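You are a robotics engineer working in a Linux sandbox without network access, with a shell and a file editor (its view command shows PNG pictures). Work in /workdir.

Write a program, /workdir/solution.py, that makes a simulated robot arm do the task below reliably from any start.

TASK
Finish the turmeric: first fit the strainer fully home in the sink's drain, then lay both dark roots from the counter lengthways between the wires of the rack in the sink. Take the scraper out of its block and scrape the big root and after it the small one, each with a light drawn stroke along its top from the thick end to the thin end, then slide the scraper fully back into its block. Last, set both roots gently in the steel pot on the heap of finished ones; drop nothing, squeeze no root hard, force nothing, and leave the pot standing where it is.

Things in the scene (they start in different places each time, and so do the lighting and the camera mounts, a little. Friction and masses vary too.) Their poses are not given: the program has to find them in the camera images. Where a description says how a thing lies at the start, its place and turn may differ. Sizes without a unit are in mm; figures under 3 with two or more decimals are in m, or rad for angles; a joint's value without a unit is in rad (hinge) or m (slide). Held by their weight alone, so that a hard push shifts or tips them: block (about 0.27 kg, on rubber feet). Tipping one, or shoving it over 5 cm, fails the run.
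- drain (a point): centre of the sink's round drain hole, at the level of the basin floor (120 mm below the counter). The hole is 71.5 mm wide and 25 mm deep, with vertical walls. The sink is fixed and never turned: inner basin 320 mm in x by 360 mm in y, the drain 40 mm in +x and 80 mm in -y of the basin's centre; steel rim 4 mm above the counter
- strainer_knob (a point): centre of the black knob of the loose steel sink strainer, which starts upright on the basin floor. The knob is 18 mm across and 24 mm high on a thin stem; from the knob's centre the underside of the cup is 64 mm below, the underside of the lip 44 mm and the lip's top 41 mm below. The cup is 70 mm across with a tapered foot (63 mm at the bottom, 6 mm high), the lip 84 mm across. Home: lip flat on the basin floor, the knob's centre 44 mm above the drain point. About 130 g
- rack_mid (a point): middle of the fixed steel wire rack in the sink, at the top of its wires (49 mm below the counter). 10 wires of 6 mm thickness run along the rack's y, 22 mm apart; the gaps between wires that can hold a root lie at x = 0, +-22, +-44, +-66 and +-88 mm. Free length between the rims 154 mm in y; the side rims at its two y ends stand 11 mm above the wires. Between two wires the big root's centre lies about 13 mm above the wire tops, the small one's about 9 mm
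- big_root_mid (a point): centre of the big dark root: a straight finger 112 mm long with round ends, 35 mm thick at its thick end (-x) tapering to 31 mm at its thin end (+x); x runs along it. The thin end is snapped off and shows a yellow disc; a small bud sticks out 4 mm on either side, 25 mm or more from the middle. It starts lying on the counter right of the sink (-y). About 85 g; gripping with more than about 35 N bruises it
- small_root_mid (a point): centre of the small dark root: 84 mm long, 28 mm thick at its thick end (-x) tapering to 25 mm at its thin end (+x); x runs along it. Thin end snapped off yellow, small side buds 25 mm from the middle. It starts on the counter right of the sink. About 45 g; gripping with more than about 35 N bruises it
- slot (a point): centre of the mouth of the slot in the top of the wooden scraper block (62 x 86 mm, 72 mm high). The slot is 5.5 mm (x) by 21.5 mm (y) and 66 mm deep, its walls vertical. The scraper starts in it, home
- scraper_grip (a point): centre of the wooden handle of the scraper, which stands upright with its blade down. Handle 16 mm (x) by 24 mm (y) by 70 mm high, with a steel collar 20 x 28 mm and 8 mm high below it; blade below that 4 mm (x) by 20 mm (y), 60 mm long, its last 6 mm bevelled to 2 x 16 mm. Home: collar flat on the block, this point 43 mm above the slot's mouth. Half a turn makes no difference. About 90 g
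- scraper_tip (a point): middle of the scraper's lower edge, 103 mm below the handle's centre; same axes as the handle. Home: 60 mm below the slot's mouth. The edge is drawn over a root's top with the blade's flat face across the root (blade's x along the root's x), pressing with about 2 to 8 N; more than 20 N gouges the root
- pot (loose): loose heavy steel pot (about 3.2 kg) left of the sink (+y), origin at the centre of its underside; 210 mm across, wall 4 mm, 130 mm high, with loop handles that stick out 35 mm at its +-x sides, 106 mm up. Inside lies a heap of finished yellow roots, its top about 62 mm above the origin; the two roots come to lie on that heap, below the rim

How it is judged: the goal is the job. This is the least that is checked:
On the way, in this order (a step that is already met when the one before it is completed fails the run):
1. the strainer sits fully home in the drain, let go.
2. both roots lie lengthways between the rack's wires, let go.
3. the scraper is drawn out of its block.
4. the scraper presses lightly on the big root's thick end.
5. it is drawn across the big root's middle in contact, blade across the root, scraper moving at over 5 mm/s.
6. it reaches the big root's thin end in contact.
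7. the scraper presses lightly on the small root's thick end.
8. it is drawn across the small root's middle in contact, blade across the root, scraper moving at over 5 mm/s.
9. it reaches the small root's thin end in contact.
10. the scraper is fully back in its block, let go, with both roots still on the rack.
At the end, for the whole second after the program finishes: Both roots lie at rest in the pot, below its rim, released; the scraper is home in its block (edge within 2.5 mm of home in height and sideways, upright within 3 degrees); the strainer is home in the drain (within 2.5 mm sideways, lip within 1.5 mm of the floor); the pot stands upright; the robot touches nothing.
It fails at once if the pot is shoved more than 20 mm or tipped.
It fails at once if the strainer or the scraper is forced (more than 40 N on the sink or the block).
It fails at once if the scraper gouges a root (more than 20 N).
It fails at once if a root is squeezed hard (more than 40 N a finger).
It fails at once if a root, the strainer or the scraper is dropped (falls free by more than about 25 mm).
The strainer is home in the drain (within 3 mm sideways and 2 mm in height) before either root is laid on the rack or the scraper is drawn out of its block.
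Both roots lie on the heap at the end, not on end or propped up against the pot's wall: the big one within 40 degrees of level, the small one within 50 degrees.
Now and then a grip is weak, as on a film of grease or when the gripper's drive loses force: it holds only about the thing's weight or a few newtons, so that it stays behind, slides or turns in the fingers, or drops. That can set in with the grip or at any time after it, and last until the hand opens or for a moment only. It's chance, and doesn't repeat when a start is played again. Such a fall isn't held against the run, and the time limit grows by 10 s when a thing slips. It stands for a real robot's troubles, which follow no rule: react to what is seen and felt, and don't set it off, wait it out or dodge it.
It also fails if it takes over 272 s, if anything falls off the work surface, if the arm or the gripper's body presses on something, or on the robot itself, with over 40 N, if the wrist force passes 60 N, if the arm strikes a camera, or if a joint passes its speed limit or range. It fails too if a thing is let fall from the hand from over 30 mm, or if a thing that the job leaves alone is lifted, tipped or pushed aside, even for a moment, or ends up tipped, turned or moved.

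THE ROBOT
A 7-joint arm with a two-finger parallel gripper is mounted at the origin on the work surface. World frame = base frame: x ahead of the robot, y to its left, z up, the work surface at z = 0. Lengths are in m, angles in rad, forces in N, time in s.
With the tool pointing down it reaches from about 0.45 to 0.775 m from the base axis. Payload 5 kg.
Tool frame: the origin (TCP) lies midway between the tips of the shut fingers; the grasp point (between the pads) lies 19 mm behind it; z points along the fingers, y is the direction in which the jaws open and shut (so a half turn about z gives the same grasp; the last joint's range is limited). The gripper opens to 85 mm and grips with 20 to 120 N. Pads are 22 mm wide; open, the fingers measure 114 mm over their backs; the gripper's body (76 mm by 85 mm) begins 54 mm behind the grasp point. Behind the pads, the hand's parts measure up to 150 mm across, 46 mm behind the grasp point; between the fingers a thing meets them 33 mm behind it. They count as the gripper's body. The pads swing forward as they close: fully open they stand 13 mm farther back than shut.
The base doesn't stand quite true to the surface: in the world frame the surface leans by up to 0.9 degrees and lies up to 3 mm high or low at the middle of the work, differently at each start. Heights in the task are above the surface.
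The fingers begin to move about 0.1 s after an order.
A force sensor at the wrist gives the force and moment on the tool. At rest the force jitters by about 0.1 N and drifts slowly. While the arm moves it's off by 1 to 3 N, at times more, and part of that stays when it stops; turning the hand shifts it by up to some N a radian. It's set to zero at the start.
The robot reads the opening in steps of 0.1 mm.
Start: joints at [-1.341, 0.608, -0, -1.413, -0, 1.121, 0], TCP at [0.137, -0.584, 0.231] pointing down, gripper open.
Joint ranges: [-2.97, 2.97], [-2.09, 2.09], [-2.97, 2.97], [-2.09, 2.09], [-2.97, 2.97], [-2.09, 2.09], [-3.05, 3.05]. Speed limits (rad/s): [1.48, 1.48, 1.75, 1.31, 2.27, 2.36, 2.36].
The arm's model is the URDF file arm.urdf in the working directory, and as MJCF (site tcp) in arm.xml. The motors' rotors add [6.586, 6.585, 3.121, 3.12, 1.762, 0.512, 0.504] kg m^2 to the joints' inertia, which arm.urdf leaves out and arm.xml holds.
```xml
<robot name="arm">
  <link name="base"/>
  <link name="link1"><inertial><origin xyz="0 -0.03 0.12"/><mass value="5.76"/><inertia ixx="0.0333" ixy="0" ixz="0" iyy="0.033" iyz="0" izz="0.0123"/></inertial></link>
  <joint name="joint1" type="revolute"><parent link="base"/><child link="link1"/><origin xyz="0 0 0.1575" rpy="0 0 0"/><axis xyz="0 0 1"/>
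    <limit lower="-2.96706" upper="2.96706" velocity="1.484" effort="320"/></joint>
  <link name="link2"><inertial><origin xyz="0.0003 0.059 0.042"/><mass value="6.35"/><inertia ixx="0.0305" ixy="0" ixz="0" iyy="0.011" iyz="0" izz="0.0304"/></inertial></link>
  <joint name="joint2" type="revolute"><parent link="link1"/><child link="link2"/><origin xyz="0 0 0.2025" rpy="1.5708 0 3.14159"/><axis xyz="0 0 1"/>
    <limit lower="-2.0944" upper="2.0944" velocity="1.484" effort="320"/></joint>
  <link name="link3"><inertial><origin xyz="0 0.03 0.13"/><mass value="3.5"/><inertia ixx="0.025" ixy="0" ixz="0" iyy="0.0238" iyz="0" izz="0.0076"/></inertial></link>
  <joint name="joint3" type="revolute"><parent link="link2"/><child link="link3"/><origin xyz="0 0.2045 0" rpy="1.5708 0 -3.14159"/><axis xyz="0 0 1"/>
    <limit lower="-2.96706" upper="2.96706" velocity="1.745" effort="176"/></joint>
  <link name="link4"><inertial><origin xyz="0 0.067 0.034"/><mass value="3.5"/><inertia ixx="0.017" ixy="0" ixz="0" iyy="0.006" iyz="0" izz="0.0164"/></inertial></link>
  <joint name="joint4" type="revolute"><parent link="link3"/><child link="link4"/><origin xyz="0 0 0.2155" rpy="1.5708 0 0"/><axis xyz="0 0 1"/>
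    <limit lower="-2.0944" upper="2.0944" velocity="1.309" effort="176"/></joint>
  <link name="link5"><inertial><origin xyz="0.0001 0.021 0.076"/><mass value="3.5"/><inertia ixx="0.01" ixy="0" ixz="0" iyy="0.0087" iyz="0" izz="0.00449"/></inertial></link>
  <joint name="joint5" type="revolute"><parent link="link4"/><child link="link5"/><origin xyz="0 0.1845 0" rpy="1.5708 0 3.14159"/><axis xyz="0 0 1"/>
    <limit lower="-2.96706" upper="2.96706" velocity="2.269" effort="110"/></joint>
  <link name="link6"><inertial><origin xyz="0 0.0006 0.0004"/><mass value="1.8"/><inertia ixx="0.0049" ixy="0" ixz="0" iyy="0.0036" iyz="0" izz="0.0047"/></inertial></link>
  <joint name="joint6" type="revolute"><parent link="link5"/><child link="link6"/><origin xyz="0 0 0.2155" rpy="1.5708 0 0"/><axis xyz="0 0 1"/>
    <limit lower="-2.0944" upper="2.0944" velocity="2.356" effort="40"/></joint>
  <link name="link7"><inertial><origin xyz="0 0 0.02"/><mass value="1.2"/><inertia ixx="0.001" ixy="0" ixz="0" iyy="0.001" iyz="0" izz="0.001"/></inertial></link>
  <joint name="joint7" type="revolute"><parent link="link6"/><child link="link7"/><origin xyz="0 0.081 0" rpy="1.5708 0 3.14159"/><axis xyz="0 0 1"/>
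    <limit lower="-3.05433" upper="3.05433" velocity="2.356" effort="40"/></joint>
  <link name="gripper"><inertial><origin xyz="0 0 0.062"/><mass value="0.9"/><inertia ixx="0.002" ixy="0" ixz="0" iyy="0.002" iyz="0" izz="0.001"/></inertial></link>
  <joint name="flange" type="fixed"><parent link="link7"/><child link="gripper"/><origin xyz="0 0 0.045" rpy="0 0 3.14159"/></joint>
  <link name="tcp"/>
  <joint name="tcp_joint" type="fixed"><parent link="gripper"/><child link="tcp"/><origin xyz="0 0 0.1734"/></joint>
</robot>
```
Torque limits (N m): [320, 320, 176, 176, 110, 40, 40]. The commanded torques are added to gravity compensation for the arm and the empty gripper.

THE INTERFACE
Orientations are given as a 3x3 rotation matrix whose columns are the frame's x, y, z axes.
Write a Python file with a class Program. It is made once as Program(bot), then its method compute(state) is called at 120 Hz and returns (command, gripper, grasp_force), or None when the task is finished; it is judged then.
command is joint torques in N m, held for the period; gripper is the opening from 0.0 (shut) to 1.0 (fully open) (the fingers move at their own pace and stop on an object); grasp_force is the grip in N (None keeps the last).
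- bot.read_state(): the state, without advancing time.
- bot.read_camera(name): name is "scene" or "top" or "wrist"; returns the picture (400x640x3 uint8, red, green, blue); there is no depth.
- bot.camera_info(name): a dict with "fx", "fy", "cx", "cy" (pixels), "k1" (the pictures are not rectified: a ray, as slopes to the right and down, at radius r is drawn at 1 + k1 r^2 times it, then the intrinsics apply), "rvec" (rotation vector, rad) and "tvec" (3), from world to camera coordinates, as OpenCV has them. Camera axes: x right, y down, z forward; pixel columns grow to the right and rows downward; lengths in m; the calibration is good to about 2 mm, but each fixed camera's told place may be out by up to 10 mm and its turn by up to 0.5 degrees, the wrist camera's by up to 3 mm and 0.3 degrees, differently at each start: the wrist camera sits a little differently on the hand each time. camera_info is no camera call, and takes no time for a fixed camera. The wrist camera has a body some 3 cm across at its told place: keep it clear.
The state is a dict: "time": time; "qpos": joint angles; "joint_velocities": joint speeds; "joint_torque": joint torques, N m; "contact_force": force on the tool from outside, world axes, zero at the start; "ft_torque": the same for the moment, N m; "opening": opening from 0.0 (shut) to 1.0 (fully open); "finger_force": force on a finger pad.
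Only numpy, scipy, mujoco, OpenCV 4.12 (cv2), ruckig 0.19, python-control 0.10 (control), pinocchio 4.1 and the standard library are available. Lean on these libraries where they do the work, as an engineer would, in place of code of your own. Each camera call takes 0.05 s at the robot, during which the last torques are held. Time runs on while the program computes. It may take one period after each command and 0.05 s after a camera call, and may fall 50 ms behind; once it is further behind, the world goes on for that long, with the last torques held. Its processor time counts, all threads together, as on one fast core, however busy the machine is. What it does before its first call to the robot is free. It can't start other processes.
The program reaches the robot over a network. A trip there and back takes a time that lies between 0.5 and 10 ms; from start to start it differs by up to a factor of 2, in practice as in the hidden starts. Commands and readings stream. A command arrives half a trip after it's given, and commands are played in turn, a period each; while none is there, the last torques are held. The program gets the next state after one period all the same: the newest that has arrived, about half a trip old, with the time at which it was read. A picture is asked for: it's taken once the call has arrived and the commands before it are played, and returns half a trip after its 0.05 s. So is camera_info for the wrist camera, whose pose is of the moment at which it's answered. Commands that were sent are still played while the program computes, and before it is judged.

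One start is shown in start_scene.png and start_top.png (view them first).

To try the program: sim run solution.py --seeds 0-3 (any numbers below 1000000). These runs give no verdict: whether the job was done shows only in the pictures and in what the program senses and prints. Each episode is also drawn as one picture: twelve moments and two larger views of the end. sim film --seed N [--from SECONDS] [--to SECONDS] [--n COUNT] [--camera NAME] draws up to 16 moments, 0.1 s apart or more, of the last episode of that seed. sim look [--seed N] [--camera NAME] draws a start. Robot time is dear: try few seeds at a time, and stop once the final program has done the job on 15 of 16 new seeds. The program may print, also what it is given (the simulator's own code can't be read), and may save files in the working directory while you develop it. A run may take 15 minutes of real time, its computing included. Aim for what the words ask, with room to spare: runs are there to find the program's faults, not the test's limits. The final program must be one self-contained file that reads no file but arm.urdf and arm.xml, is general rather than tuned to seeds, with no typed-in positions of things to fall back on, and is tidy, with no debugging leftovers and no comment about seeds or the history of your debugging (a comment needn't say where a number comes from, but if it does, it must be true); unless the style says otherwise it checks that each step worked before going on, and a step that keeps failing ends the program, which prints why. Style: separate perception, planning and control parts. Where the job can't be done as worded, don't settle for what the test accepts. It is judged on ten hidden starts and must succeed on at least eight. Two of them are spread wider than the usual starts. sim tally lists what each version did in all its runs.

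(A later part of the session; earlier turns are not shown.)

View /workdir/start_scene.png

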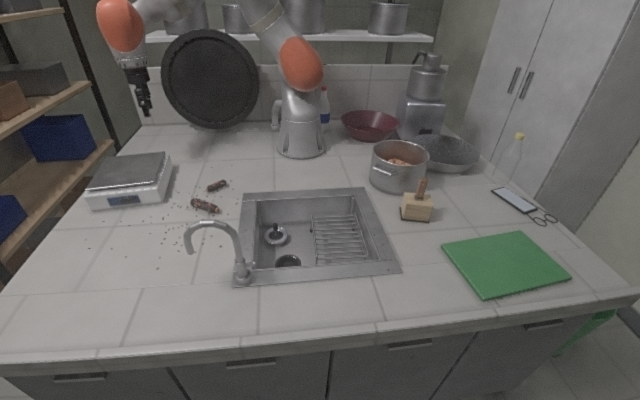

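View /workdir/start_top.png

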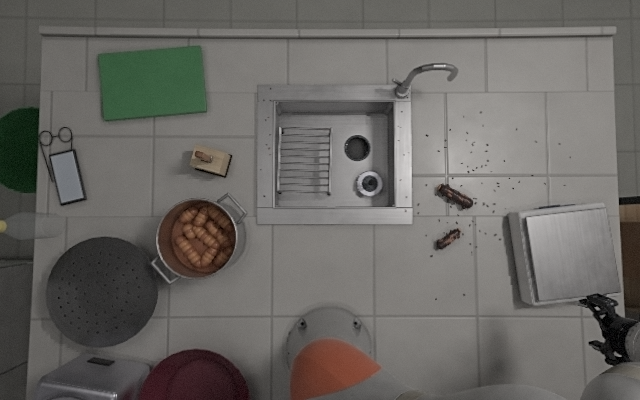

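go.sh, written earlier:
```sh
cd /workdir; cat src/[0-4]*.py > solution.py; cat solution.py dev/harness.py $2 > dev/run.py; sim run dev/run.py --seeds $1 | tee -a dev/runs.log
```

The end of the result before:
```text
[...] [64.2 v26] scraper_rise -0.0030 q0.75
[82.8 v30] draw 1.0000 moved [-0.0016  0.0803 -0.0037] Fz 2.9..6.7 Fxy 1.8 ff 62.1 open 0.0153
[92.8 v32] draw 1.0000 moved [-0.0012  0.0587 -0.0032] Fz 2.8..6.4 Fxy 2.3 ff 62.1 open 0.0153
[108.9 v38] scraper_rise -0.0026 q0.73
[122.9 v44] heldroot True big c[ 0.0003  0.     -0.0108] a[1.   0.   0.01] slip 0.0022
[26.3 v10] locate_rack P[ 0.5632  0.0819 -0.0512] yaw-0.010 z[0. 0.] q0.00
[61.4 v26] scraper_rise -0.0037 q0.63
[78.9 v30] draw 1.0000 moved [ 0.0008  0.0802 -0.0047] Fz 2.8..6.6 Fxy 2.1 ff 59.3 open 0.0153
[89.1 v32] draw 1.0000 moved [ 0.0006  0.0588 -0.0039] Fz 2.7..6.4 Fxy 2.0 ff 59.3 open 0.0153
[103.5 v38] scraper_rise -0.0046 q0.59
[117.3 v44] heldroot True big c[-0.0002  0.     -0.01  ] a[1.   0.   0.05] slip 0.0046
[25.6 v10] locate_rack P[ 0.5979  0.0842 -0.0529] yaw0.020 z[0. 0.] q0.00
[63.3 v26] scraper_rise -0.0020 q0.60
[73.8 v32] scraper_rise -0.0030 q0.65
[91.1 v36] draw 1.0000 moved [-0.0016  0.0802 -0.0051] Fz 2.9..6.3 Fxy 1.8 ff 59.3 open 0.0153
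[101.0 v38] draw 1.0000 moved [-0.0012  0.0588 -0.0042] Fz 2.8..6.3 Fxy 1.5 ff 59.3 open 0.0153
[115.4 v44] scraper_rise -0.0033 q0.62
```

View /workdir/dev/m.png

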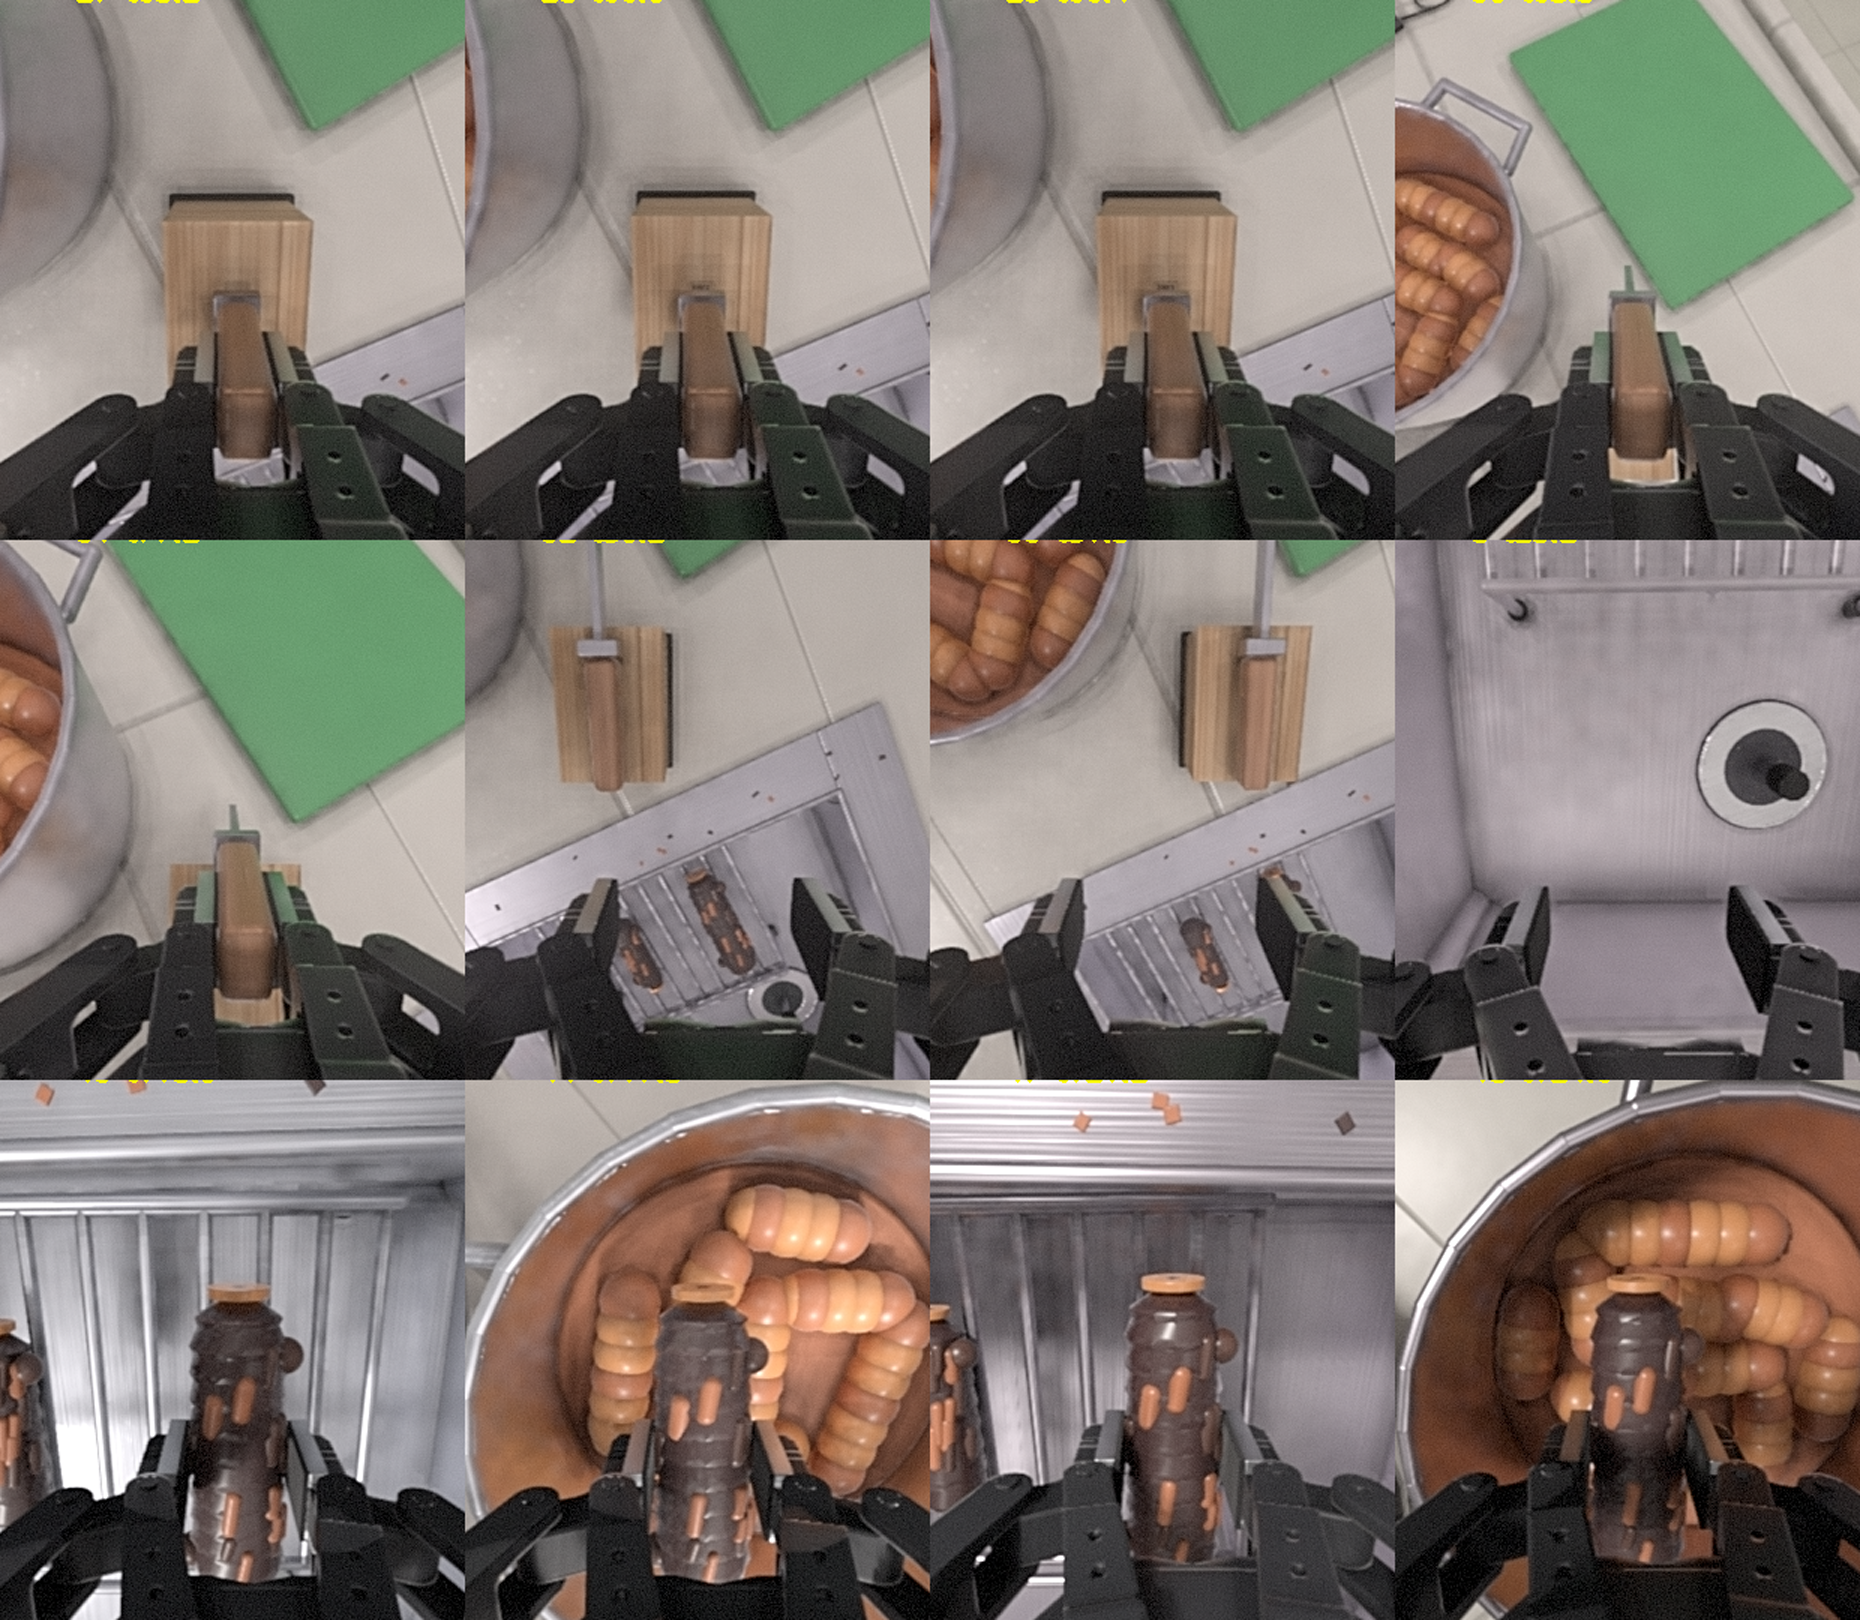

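```bash
cd /workdir; dev/py - <<'E'
from lib import *
o={'red':[],'yellow':[],'shade':[]}
for f in sorted(glob.glob('dev/data/*.txt')):
  L,V=load(os.path.basename(f)[:-4])
  for v in V:
    if v.tool is None or not .015<v.opening<.0155:continue
    eye=v.tool.local(v.camera.p);b=np.linspace(.3,.8,500)+np.arctan2(eye[0]-.012,.167)-.37;arc=eye*(1,0,1)+.146*np.c_[-np.sin(b),0*b,np.cos(b)]
    st=v.tool.apply([arc+y*EY for y in np.linspace(-.004,.004,7)])
    for k in o:o[k].append(np.median(v.at(k,st),0))
o['sum']=np.array(o['red'])+o['yellow']
plot(np.arange(500.)+300,[(k,np.array(o[k]).T) for k in o],H=350)
E
```

View /workdir/dev/m.png

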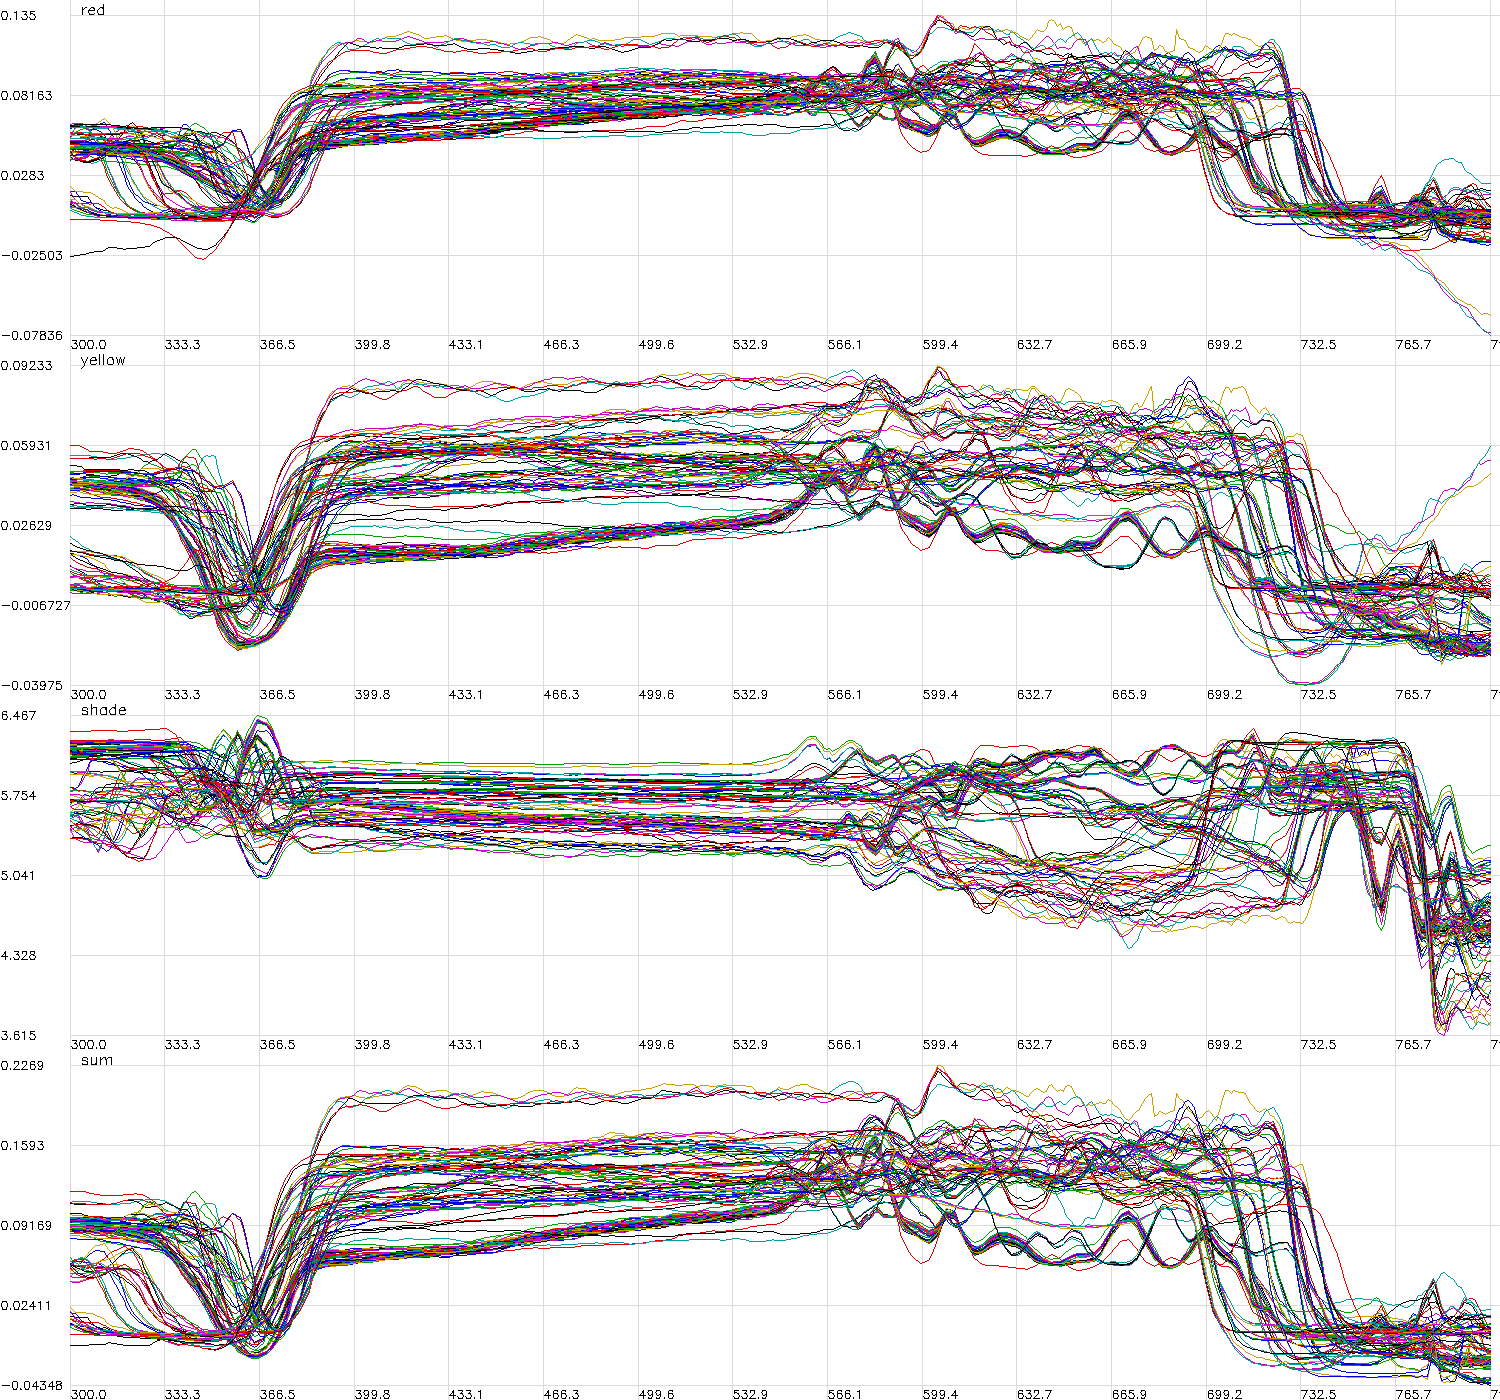

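```bash
cd /workdir; dev/py - <<'E'
from lib import *
for f in sorted(glob.glob('dev/data/*.txt')):
  L,V=load(os.path.basename(f)[:-4]);o=[]
  for v in V[:53]:
    if v.tool is None or not .015<v.opening<.016:continue
    h=HeldScraper(v,Pose(np.array([0,0,-.012]),np.array([[0,1,0],[1,0,0],[0,0,-1.]])))
    eye=h.eye;b=np.arange(-25,30)*.001+h.seen[0];arc=eye*(1,0,1)+.146*np.c_[-np.sin(b),0*b,np.cos(b)]
    st=v.tool.apply([arc+y*EY for y in np.linspace(-.004,.004,7)])
    r,y,s=(v.at(k,st).mean(0) for k in('red','yellow','shade'));e=[]
    for sig,fr in ((r*np.exp(s),.7),((r+y)*np.exp(s),.6),(r+y,.7),(r,.75)):
        t=fr*sig[-10:].mean();i=np.flatnonzero(sig<t)[-1];e.append(b[i]+.001*(t-sig[i])/(sig[i+1]-sig[i]))
    o.append(np.r_[h.seen,e,h.offset])
  if o:print(f);print(np.round(np.array(o).T*1e3,1))
E
```

```text
dev/data/109.txt
[[381.  384.  385.  382.  381.  380.  381.  380.  385.  382. ]
 [734.  733.  734.  733.  733.  733.  733.  733.  734.  734. ]
 [387.2 386.9 387.  387.1 386.6 386.4 386.8 387.  386.9 387.2]
 [385.7 385.5 385.6 385.2 385.  385.  385.1 385.3 385.5 385.9]
 [386.9 387.1 387.2 387.2 387.  386.8 386.8 387.1 387.1 387. ]
 [387.3 387.6 387.6 387.9 387.6 387.1 387.3 387.7 387.5 387.3]
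 [ -1.9   1.1   2.1  -0.9  -1.9  -2.9  -1.9  -2.9   2.1  -0.9]
 [ -6.2  -7.2  -6.2  -7.2  -7.2  -7.2  -7.2  -7.2  -6.2  -6.2]]
dev/data/1243.txt
[[356.  358.  357.  360.  357.  361.  358.  358.  352.  357. ]
 [696.  695.  697.  695.  695.  694.  694.  694.  696.  696. ]
 [360.6 360.5 360.1 361.5 361.3 362.1 361.2 361.6 359.9 360.8]
 [360.1 360.1 359.8 359.1 359.  359.3 359.3 359.6 359.8 360.2]
 [361.7 361.9 361.6 361.4 361.  362.1 361.6 361.9 361.7 361.7]
 [361.1 361.4 361.  363.1 362.5 364.5 362.7 363.2 360.7 361.1]
 [  0.1   2.1   1.1   4.1   1.1   5.1   2.1   2.1  -3.9   1.1]
 [ -5.6  -6.6  -4.6  -6.6  -6.6  -7.6  -7.6  -7.6  -5.6  -5.6]]
dev/data/25065.txt
[[357.  358.  357.  360.  355.  360.  360.  361.  358.  357.  357.  357.  356.  357.  356.  357.  357.  356.  357.  355.  357.  356.  357.  356.  357.  357. ]
 [696.  696.  697.  696.  696.  696.  696.  696.  697.  697.  697.  697.  697.  697.  697.  697.  697.  697.  697.  697.  697.  697.  697.  697.  697.  697. ]
 [361.6 361.  360.9 362.8 361.4 361.7 361.5 362.  360.1 361.2 360.7 360.8 360.4 361.1 360.9 360.7 361.2 360.5 361.1 360.5 361.  360.7 361.1 360.2 361.2 360.8]
 [361.3 360.7 360.6 360.1 359.1 360.  359.6 360.  361.7 363.5 362.5 362.9 362.4 363.2 362.9 362.8 363.6 362.4 363.  362.1 363.  362.6 363.6 362.1 363.2 363.2]
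 [362.8 362.5 362.4 362.2 360.6 362.4 361.5 362.8 364.1 365.3 364.5 364.9 364.4 365.2 365.2 364.8 365.3 364.4 365.  364.  365.  364.5 365.6 364.  365.2 365.2]
 [362.  361.8 361.7 364.3 362.2 363.5 362.7 364.4 362.5 363.4 362.8 362.9 362.5 363.3 363.2 362.9 363.4 362.6 363.2 362.5 363.  362.7 363.3 362.4 363.4 363. ]
 [  0.3   1.3   0.3   3.3  -1.7   3.3   3.3   4.3   1.3   0.3   0.3   0.3  -0.7   0.3  -0.7   0.3   0.3  -0.7   0.3  -1.7   0.3  -0.7   0.3  -0.7   0.3   0.3]
 [ -6.4  -6.4  -5.4  -6.4  -6.4  -6.4  -6.4  -6.4  -5.4  -5.4  -5.4  -5.4  -5.4  -5.4  -5.4  -5.4  -5.4  -5.4  -5.4  -5.4  -5.4  -5.4  -5.4  -5.4  -5.4  -5.4]]
dev/data/5066.txt
[[369.  361.  360.  361.  361.  360.  360.  360.  360.  360. ]
 [708.  690.  690.  692.  692.  691.  692.  692.  690.  690. ]
 [373.7 365.6 364.3 365.3 365.9 365.5 365.6 365.5 365.3 365.8]
 [371.9 363.6 362.2 363.4 363.9 363.5 363.5 363.6 363.3 364. ]
 [373.3 365.5 364.  365.6 366.2 365.6 365.6 365.7 365.2 365.4]
 [374.  366.5 365.1 366.5 367.3 366.6 366.7 366.6 366.1 365.9]
 [  0.4  -7.6  -8.6  -7.6  -7.6  -8.6  -8.6  -8.6  -8.6  -8.6]
 [-12.2 -30.2 -30.2 -28.2 -28.2 -29.2 -28.2 -28.2 -30.2 -30.2]]
dev/data/5205.txt
[[373.  372.  374.  371.  373.  370.  373.  372.  374.  373. ]
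 [717.  717.  717.  717.  717.  717.  718.  718.  717.  717. ]
 [377.8 377.8 378.7 375.1 376.  375.7 375.9 375.6 378.5 378. ]
 [376.8 376.7 377.  373.3 373.8 373.6 373.4 373.4 377.2 376.9]
 [377.8 378.5 378.9 376.8 377.2 377.3 377.2 377.  378.9 377.8]
 [377.8 378.6 379.7 377.6 378.4 378.4 378.8 378.1 379.3 377.9]
 [ -0.7  -1.7   0.3  -2.7  -0.7  -3.7  -0.7  -1.7   0.3  -0.7]
 [-10.6 -10.6 -10.6 -10.6 -10.6 -10.6  -9.6  -9.6 -10.6 -10.6]]
dev/data/5560.txt
[[376.  350.  354.  370.  374.  374.  374.  373.  373.  376.  374.  372.  374.  374. ]
 [726.  665.  664.  716.  727.  726.  727.  724.  726.  724.  724.  724.  727.  726. ]
 [379.9 354.3 355.2 374.5 378.9 378.6 377.7 377.9 378.  378.6 378.1 377.7 378.2 379. ]
 [378.9 353.3 353.7 373.5 378.2 377.9 377.2 375.8 375.7 375.9 375.5 375.7 377.5 378.2]
 [380.8 356.1 356.7 376.1 380.4 380.2 379.5 377.8 377.5 378.1 377.7 377.6 379.6 380.2]
 [381.  356.3 357.3 376.2 380.3 380.2 379.4 378.9 378.8 379.8 379.3 378.6 379.7 380.2]
 [  0.9 -25.1 -21.1  -5.1  -1.1  -1.1  -1.1  -2.1  -2.1   0.9  -1.1  -3.1  -1.1  -1.1]
 [ -9.7 -70.7 -71.7 -19.7  -8.7  -9.7  -8.7 -11.7  -9.7 -11.7 -11.7 -11.7  -8.7  -9.7]]
dev/data/588.txt
[[372.  371.  371.  357.  357.  358.  359.  375.  351.  350.  371.  375.  376.  376.  375.  374.  375.  375.  375.  376. ]
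 [723.  724.  724.  691.  692.  692.  692.  728.  666.  666.  717.  729.  729.  729.  728.  728.  728.  729.  729.  729. ]
 [375.6 375.3 375.2 362.7 362.6 362.4 362.6 379.1 354.1 353.5 374.9 379.5 379.5 379.4 380.4 380.2 380.6 381.  380.9 379.6]
 [374.9 374.6 374.7 361.  361.1 361.8 362.2 378.4 353.5 353.  374.2 378.9 378.8 379.  378.5 378.5 378.7 378.8 378.8 378.9]
 [376.6 376.6 376.7 363.6 363.7 363.8 363.7 379.9 355.1 354.5 375.9 380.5 380.9 381.  380.7 380.7 381.  381.1 380.9 381. ]
 [376.3 376.4 376.4 364.3 364.2 363.7 363.1 379.6 354.5 353.8 375.5 380.  380.8 380.6 381.4 381.3 381.7 382.  381.7 381. ]
 [  0.9  -0.1  -0.1 -14.1 -14.1 -13.1 -12.1   3.9 -20.1 -21.1  -0.1   3.9   4.9   4.9   3.9   2.9   3.9   3.9   3.9   4.9]
 [ -7.6  -6.6  -6.6 -39.6 -38.6 -38.6 -38.6  -2.6 -64.6 -64.6 -13.6  -1.6  -1.6  -1.6  -2.6  -2.6  -2.6  -1.6  -1.6  -1.6]]
dev/data/6980.txt
[[ 131.   355.   358.   355.   352. ]
 [ 690.   689.   689.   732.   738. ]
 [ 136.   362.4  362.6  363.8  362.5]
 [ 133.8  362.2  362.4  363.3  362.2]
 [ 125.8  364.2  364.4  365.3  364. ]
 [ 135.7  363.4  363.5  365.   363.1]
 [-232.    -8.    -5.    -8.   -11. ]
 [ -18.4  -19.4  -19.4   23.6   29.6]]
```

```bash
cd /workdir; dev/py - <<'E'
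from ed import *
block(1,"        steel = np.flatnonzero","    def update(self, view, resting_on",'''        top = middle + np.cumsum(wood[middle:-10]).argmax()
        top += gaussian_filter1d(red, 2, order=1)[top - 20:top + 5].argmin() - 20
        # The collar shows as a dip in colour against the wood just before it.
        colour = red + yellow
        dips = np.flatnonzero(((colour < 0.7 * np.roll(colour, -25)) & lit)[:middle - 25])
        if not dips.size or wood[dips[-1]:top].sum() < 40:
            return None
        return bearings[[dips[-1], top]]

''')
sub(1,'''        if self.seen is None:
            raise StepFailed("the scraper's handle is not between the fingers")
        self.offset = self.seen - self._bearings(pose)
''','''        if self.seen is None or abs(self.seen - self._bearings(pose))[0] > 0.025:
            raise StepFailed("the scraper's handle is not where it should be between the fingers")
        self.offset = np.clip(self.seen - self._bearings(pose), -0.025, (0.025, 0))
''')
sub(1,"< 0.006 and","< 0.005 and")
block(1,"        def unlikeness(x):","        simplex =",'''        def match(x):
            slip = view.tool @ slipped(x, self.first.centre)
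            marks = view.at("yellow", slip.apply(self.skin))
            return np.mean(marks * self.marks) / (marks.std() * self.marks.std() + 2e-5)

        def contrast(x):
            line = root_outline(view, self.first.moved(view.tool @ slipped(x, self.first.centre)))
            uv = np.stack([line.uv - 8 * line.normal, line.uv + 6 * line.normal])
            inside, outside = sample(getattr(view, channel), uv)
            seen = sample(view.clear, uv).min(axis=0)
            return (inside - outside) @ seen / (seen.sum() + 4)

        def unlikeness(x):
            return np.abs(x) @ (10, 8, 0.2) - match(x) - (0.6 * contrast(x) if far_off else 0)

        start = np.zeros(3)
        far_off = match(start) < 0.65
        if far_off:
            start = min(product(np.linspace(-0.008, 0.008, 3), (0, 0.004, 0.008),
                                np.linspace(-1, 1, 21)), key=unlikeness)
''')
sub(1,"root.spine(40)[:, None]","root.spine(44)[2:-2, None]")
sub(3,"return np.abs(error).max() < 0.002 and","return np.all(np.abs(error) < (0.002, 0.002, 0.004)) and")
sub(3,"if edge()[2] < 0.012 - blade:","if -0.008 < edge()[2] + blade < 0.012:")
sub(3,"        if np.hypot(*edge()[:2]) > 0.03:\n","        if min(np.hypot(*edge()[:2]), level_distance(arm.target.p, slot.p)) > 0.02:\n")
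E
cat > dev/t4.py <<'E'
from lib import *
for f in sorted(glob.glob('dev/data/*.txt')):
  L,V=load(os.path.basename(f)[:-4]);o=[];h=None
  for v in V[:53]:
    if v.tool is None or not .015<v.opening<.016:continue
    h=h or HeldScraper(v,Pose(np.array([0,0,-.012]),np.array([[0,1,0],[1,0,0],[0,0,-1.]])));o.append(h._seen_bearings(v))
  if o:print(f,h.offset);print(np.int32(np.array(o).T*1e3+.5))
  o=[];h=None
  import re
  ax={int(m[0]):float(m[1]) for m in re.findall(r'v(\d+)\] heldroot.* a\[ *(\S+)',open(f).read())}
  for i,v in enumerate(V):
    if i+1 in ax and i not in ax:
        R=BIG_ROOT if v.opening>.03 else SMALL_ROOT;s=np.sign(ax[i+1]);h=HeldRoot(v,R.at(np.array([.002*s,0,.0045-R.radius]),s*EX))
    if i in ax:o.append((h.update(v,'dull' if v.tool.p[1]>.25 else 'warm'),h.slip))
  print(' '.join('%d:%.1f'%(a,b*1e3) for a,b in o))
E
dev/py dev/t4.py
```

```text
dev/data/109.txt [ 0.0021 -0.0062]
[[385 386 386 387 387 387 386 386 386 386]
 [734 733 734 733 733 733 733 733 734 734]]
1:0.0 1:0.0 1:0.0 1:0.0 1:0.0 1:0.0 1:0.0 1:0.0
dev/data/1243.txt [ 0.0041 -0.0056]
[[360 360 360 360 359 362 362 363 361 360]
 [696 695 697 695 695 694 694 694 696 696]]
1:0.0 1:0.2 1:0.0 1:0.0 1:2.3 1:0.0 1:0.0 1:0.0 1:0.1

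dev/data/25065.txt [ 0.0043 -0.0064]
[[361 361 361 362 360 362 361 361 362 364 363 363 362 364 364 363 364 363 364 362 364 363 364 362 364 364]
 [696 696 697 696 696 696 696 696 697 697 697 697 697 697 697 697 697 697 697 697 697 697 697 697 697 697]]
1:0.0 1:0.3 1:0.0 1:0.0
dev/data/5066.txt [ 0.0034 -0.0122]
[[372 364 362 364 364 365 364 364 364 364]
 [708 690 690 692 692 691 692 692 690 690]]
1:0.0 1:0.1 1:0.0 1:0.8 1:0.2 1:0.4 1:0.1 1:0.5
dev/data/5205.txt [ 0.0023 -0.0106]
[[376 377 377 374 375 375 375 375 378 376]
 [717 717 717 717 717 717 718 718 717 717]]
1:0.0 1:0.0 1:0.0 1:0.0 1:0.0 1:0.1 1:0.0 1:0.0
dev/data/5560.txt [ 0.0049 -0.0097]
[[380 354 354 374 379 379 378 376 377 377 376 376 378 379]
 [726 665 664 716 727 726 727 724 726 724 724 724 727 726]]
1:0.0 1:0.2 1:0.0 1:0.0 1:0.0 1:0.1 1:0.0 1:0.1
dev/data/588.txt [ 0.0039 -0.0076]
[[375 375 375 363 363 363 362 379 353 353 375 379 380 380 380 380 380 380 380 380]
 [723 724 724 691 692 692 692 728 666 666 717 729 729 729 728 728 728 729 729 729]]
1:0.0 1:0.0 1:0.0 1:0.0 1:0.0 1:0.0 1:0.0 1:0.0
dev/data/6980.txt [ 0.     -0.0184]
[[363 363 363 365 364]
 [690 689 689 732 738]]
1:0.0 1:0.0 1:0.0 1:0.0
```

```bash
cd /workdir; sed -i 's/>=4:r=None/>=7:r=None/' dev/harness.py; cat > dev/inject.py <<'E'

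_J=[];_ji=Job.__init__
def _jinit(s,*a):_ji(s,*a);_J.append(s)
Job.__init__=_jinit
_P2=Program
class Program(_P2):
    until=0;plan=None
    def compute(s,st):
        r=super().compute(st);j=_J[0];p=s.arm.target.p
        if s.plan is None:
            g=np.random.default_rng(int(s.id));s.plan=_PLAN(g)
        for c in s.plan:
            if c(j,p):s.plan.remove(c);s.until=st['time']+.3;s.w=st['opening']+.06;print('INJECT',p);break
        if r and st['time']<s.until:r=(r[0],s.w,r[2])
        return r
E
cat > dev/i_root.py <<'E'
def _PLAN(g):
    a,b=g.uniform(-.3,.03),g.uniform(.1,.3);n=g.permutation(['big root','small root'])
    return [lambda j,p:j.carried==n[0] and j.unscraped and p[1]>a,lambda j,p:j.carried==n[1] and not j.unscraped and p[1]>b]
E
time bash dev/go.sh 10-13 "dev/inject.py dev/i_root.py"
```

```text
seed 10: ran (161.1 s, 0.79 s of it while the program computed)
  peaks (forces smoothed over 0.04 s; joint_speed as a share of its limit): {'wrist_N': 7.42, 'joint_speed': 0.7}
  printed:
    [0.0 v-1] id 3871
    [35.0 v14] INJECT [ 0.641  -0.1952  0.0417]
    [35.8 v14] Setback in laying the roots on the rack: it slipped out of the fingers.
    [151.1 v56] INJECT [0.5047 0.2992 0.1765]
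    [151.6 v56] Setback in setting the roots in the pot: it slipped out of the fingers.
    [159.6 v62] Done: the strainer and the scraper are home and both scraped roots are in the pot.
seed 11: ran (183.09 s, 0.78 s of it while the program computed)
  peaks (forces smoothed over 0.04 s; joint_speed as a share of its limit): {'wrist_N': 16.55, 'joint_speed': 0.76}
  printed:
    [0.0 v-1] id 7750
    [36.0 v14] INJECT [ 0.5773 -0.0884  0.0426]
    [36.8 v14] Setback in laying the roots on the rack: it slipped out of the fingers.
    [138.4 v52] Setback in setting the roots in the pot: the big root was not recognised.
    [158.8 v62] INJECT [0.513  0.1962 0.1891]
    [159.6 v62] Setback in setting the roots in the pot: it slipped out of the fingers.
    [181.8 v72] Stopped: the small root fell and is nowhere to be seen
seed 12: ran (182.7 s, 0.82 s of it while the program computed)
  peaks (forces smoothed over 0.04 s; joint_speed as a share of its limit): {'wrist_N': 17.54, 'joint_speed': 0.76}
  printed:
    [0.0 v-1] id 3036
    [14.9 v5] Setback in seating the strainer: it slid in the fingers.
    [46.5 v17] INJECT [ 0.5369 -0.1448  0.0433]
    [47.4 v17] Setback in laying the roots on the rack: it slipped out of the fingers.
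    [94.4 v37] Setback in scraping the roots: the scraper slid 5 mm in the fingers.
    [155.4 v59] The big root has shifted in the fingers; allowing for that.
    [171.6 v65] INJECT [0.5156 0.2962 0.1685]
    [172.2 v65] Setback in setting the roots in the pot: it slipped out of the fingers.
    [181.2 v71] Done: the strainer and the scraper are home and both scraped roots are in the pot.
seed 13: ran (167.24 s, 0.83 s of it while the program computed)
  peaks (forces smoothed over 0.04 s; joint_speed as a share of its limit): {'wrist_N': 8.12, 'joint_speed': 0.76}
  printed:
    [0.0 v-1] id 6229
    [56.0 v21] INJECT [ 0.5366 -0.1368  0.041 ]
    [56.8 v21] Setback in laying the roots on the rack: it slipped out of the fingers.
    [132.6 v49] INJECT [0.5196 0.269  0.1745]
    [133.2 v49] Setback in setting the roots in the pot: it slipped out of the fingers.
    [139.7 v53] Setback in setting the roots in the pot: the big root was not recognised.
    [146.2 v57] Setback in setting the roots in the pot: the big root was not recognised.
    [152.7 v61] Setback in setting the roots in the pot: the big root was not recognised.
    [159.2 v65] Setback in setting the roots in the pot: the big root was not recognised.
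    [165.7 v69] Setback in setting the roots in the pot: the big root was not recognised.
    [165.7 v69] Stopped: 6 tries failed at setting the roots in the pot: the big root was not recognised
seed 10 drawn, picture: /workdir/pics/film_20_10.png
seed 11 drawn, picture: /workdir/pics/film_20_11.png
seed 12 drawn, picture: /workdir/pics/film_20_12.png
seed 13 drawn, picture: /workdir/pics/film_20_13.png
4 run

real	4m32.583s
user	0m0.041s
sys	0m0.008s
```

```bash
cd /workdir; grep "v5[0-2]\]\|v6[4-9]\]" dev/data/7750.txt | grep -v disc; grep "v5[0-3]\]" dev/data/6229.txt;  grep "v5[89]\]\|v37\|v6[7-9]\|v71" dev/data/3036.txt;tail -n 9 dev/data/3871.txt; dev/py -c "
from lib import *
L,A=load(3871);L,B=load(7750);k=np.argsort(-L[:,9])[:3];print(L[k][:,[0,9]]);L,C=load(3036);k=np.argsort(-L[:,9])[:3];print(L[k][:,[0,9]]);L,D=load(6229);sheet([A[16],A[62],B[16],B[51],B[52],B[63],B[65],B[69],C[19],C[59],C[71],D[23],D[50],D[52],D[53],C[37]],4,z=.78)"
```

View /workdir/dev/m.png

```text
[132.3 v50] heldroot True big c[ 0.002   0.     -0.0119] a[1. 0. 0.] slip 0.0001
[135.0 v50] slide_down None moved [ 0.      0.     -0.0155] Fz -0.6..3.0 Fxy 0.5 ff 24.2 open 0.0325
[138.4 v52] spot_root 0.6893 big c[0.4257 0.4783 0.0735] a[0.94 0.34 0.  ] q0.00
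[138.4 v52] >>> Setback in setting the roots in the pot: the big root was not recognised.
[162.0 v64] spot_root 0.1940 sma c[0.5884 0.2414 0.0123] a[-0.17  0.98  0.  ] q0.00
[162.4 v64] spot_root 0.1667 sma c[ 0.6064  0.2054 -0.0367] a[-0.17  0.98  0.  ] q0.00
[162.7 v64] spot_root 0.1622 sma c[ 0.6544  0.2744 -0.0722] a[-0.5   0.87  0.  ] q0.00
[163.0 v64] spot_root 0.2013 sma c[ 0.6784  0.2594 -0.1077] a[-0.5   0.87  0.  ] q0.00
[163.3 v64] spot_root 0.0196 sma c[0.4984 0.3854 0.0705] a[0.94 0.34 0.  ] q0.00
[166.6 v66] spot_root 0.0361 sma c[0.3017 0.1733 0.0123] a[0. 1. 0.] q0.00
[166.9 v66] spot_root 0.0524 sma c[ 0.5807 -0.2377 -0.0367] a[0.94 0.34 0.  ] q0.00
[167.2 v66] spot_root 0.0441 sma c[ 0.5837 -0.2557 -0.0722] a[0.94 0.34 0.  ] q0.00
[167.6 v66] spot_root 0.0179 sma c[ 0.6527 -0.2617 -0.1077] a[1. 0. 0.] q0.00
[167.9 v66] spot_root 0.0000 sma c[ 0.2897 -0.2707  0.0705] a[1. 0. 0.] q0.00
[170.8 v68] spot_root 0.0308 sma c[ 0.4017 -0.2457  0.0123] a[-0.34  0.94  0.  ] q0.00
[171.2 v68] spot_root 0.0330 sma c[ 0.3717 -0.2217 -0.0367] a[0. 1. 0.] q0.00
[171.5 v68] spot_root 0.0389 sma c[ 0.3627 -0.2007 -0.0722] a[0.17 0.98 0.  ] q0.00
[171.8 v68] spot_root 0.0441 sma c[ 0.3477 -0.1617 -0.1077] a[-0.34  0.94  0.  ] q0.00
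[172.1 v68] spot_root 0.0000 sma c[ 0.2097 -0.6207  0.0705] a[1. 0. 0.] q0.00
[135.7 v51] spot_root 0.0641 big c[0.6286 0.3365 0.014 ] a[1. 0. 0.] q0.00
[136.0 v51] spot_root 0.0416 big c[ 0.6736  0.2945 -0.035 ] a[-0.34  0.94  0.  ] q0.00
[136.3 v51] spot_root 0.0225 big c[ 0.6286  0.3215 -0.0705] a[1. 0. 0.] q0.00
[136.7 v51] spot_root 0.0117 big c[ 0.6286  0.3155 -0.106 ] a[1. 0. 0.] q0.00
[137.0 v51] spot_root 0.7772 big c[0.4606 0.4385 0.077 ] a[-0.87  0.5   0.  ] q0.00
[139.7 v53] spot_root 0.7545 big c[0.4626 0.4345 0.077 ] a[-0.87  0.5   0.  ] q0.00
[139.7 v53] disc_colour 0.0693 q0.00
[139.7 v53] disc_colour 0.0453 q0.00
[139.7 v53] >>> Setback in setting the roots in the pot: the big root was not recognised.
[94.4 v37] scraper True [ 0.0001  0.     -0.0067] edge [-0.0001  0.      0.0963] slip 0.0053 [0.365 0.705] None
[94.4 v37] >>> Setback in scraping the roots: the scraper slid 5 mm in the fingers.
[152.0 v58] heldroot True big c[ 0.002  0.    -0.012] a[1. 0. 0.] slip 0.0000
[155.4 v59] heldroot True big c[-0.0051  0.     -0.012 ] a[0.96 0.   0.28] slip 0.0142
[155.4 v59] >>> The big root has shifted in the fingers; allowing for that.
[158.2 v59] slide_down None moved [ 0.      0.     -0.0135] Fz -0.5..2.5 Fxy 0.6 ff 24.1 open 0.0326
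[174.7 v67] spot_root 0.2626 sma c[0.6171 0.2945 0.0131] a[-0.64  0.77  0.  ] q0.00
[175.0 v67] spot_root 0.2941 sma c[ 0.6411  0.2675 -0.0359] a[-0.64  0.77  0.  ] q0.00
[175.3 v67] spot_root 0.2874 sma c[ 0.6471  0.2405 -0.0714] a[-0.77  0.64  0.  ] q0.00
[175.7 v67] spot_root 0.3048 sma c[ 0.6621  0.2225 -0.1069] a[-0.64  0.77  0.  ] q0.00
[176.0 v67] spot_root 0.7265 sma c[0.4281 0.4145 0.071 ] a[0.98 0.17 0.  ] q0.00
[179.0 v69] spot_root 0.7648 sma c[0.4331 0.4135 0.071 ] a[0.94 0.34 0.  ] q0.00
[179.0 v69] disc_colour 0.0547 q0.00
[179.0 v69] disc_colour 0.0862 q0.00
[179.0 v69] fit_root sma c[0.4329 0.415  0.0663] a[0.93 0.22 0.3 ] q0.73
[181.2 v71] spot_root 0.8335 big c[0.4558 0.493  0.0737] a[0.5  0.87 0.  ] q0.00
[181.2 v71] disc_colour 0.0807 q0.00
[181.2 v71] disc_colour 0.0926 q0.00
[181.2 v71] fit_root big c[0.4557 0.4947 0.0726] a[ 0.49  0.87 -0.  ] q0.81
[181.2 v71] spot_root 0.7473 sma c[0.4319 0.414  0.0663] a[0.98 0.17 0.  ] q0.00
[181.2 v71] disc_colour 0.0639 q0.00
[181.2 v71] disc_colour 0.0844 q0.00
[181.2 v71] fit_root sma c[0.4329 0.4157 0.0686] a[0.91 0.26 0.31] q0.82
[181.2 v71] >>> Done: the strainer and the scraper are home and both scraped roots are in the pot.
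[159.6 v62] spot_root 0.8116 big c[0.4222 0.4742 0.0841] a[0.34 0.94 0.  ] q0.00
[159.6 v62] disc_colour 0.0718 q0.00
[159.6 v62] disc_colour 0.0750 q0.00
[159.6 v62] fit_root big c[0.4244 0.4747 0.0783] a[0.28 0.96 0.  ] q0.76
[159.6 v62] spot_root 0.8474 sma c[0.4672 0.4416 0.0686] a[-0.17  0.98  0.  ] q0.00
[159.6 v62] disc_colour 0.0556 q0.00
[159.6 v62] disc_colour 0.0738 q0.00
[159.6 v62] fit_root sma c[0.4681 0.44   0.0687] a[-0.04  0.93 -0.36] q0.89
[159.6 v62] >>> Done: the strainer and the scraper are home and both scraped roots are in the pot.
[[46.875  19.0617]
 [46.8833 19.0528]
 [46.8917 18.5021]]
[[17.6    21.4017]
 [17.6083 21.2728]
 [17.5917 20.6654]]
```

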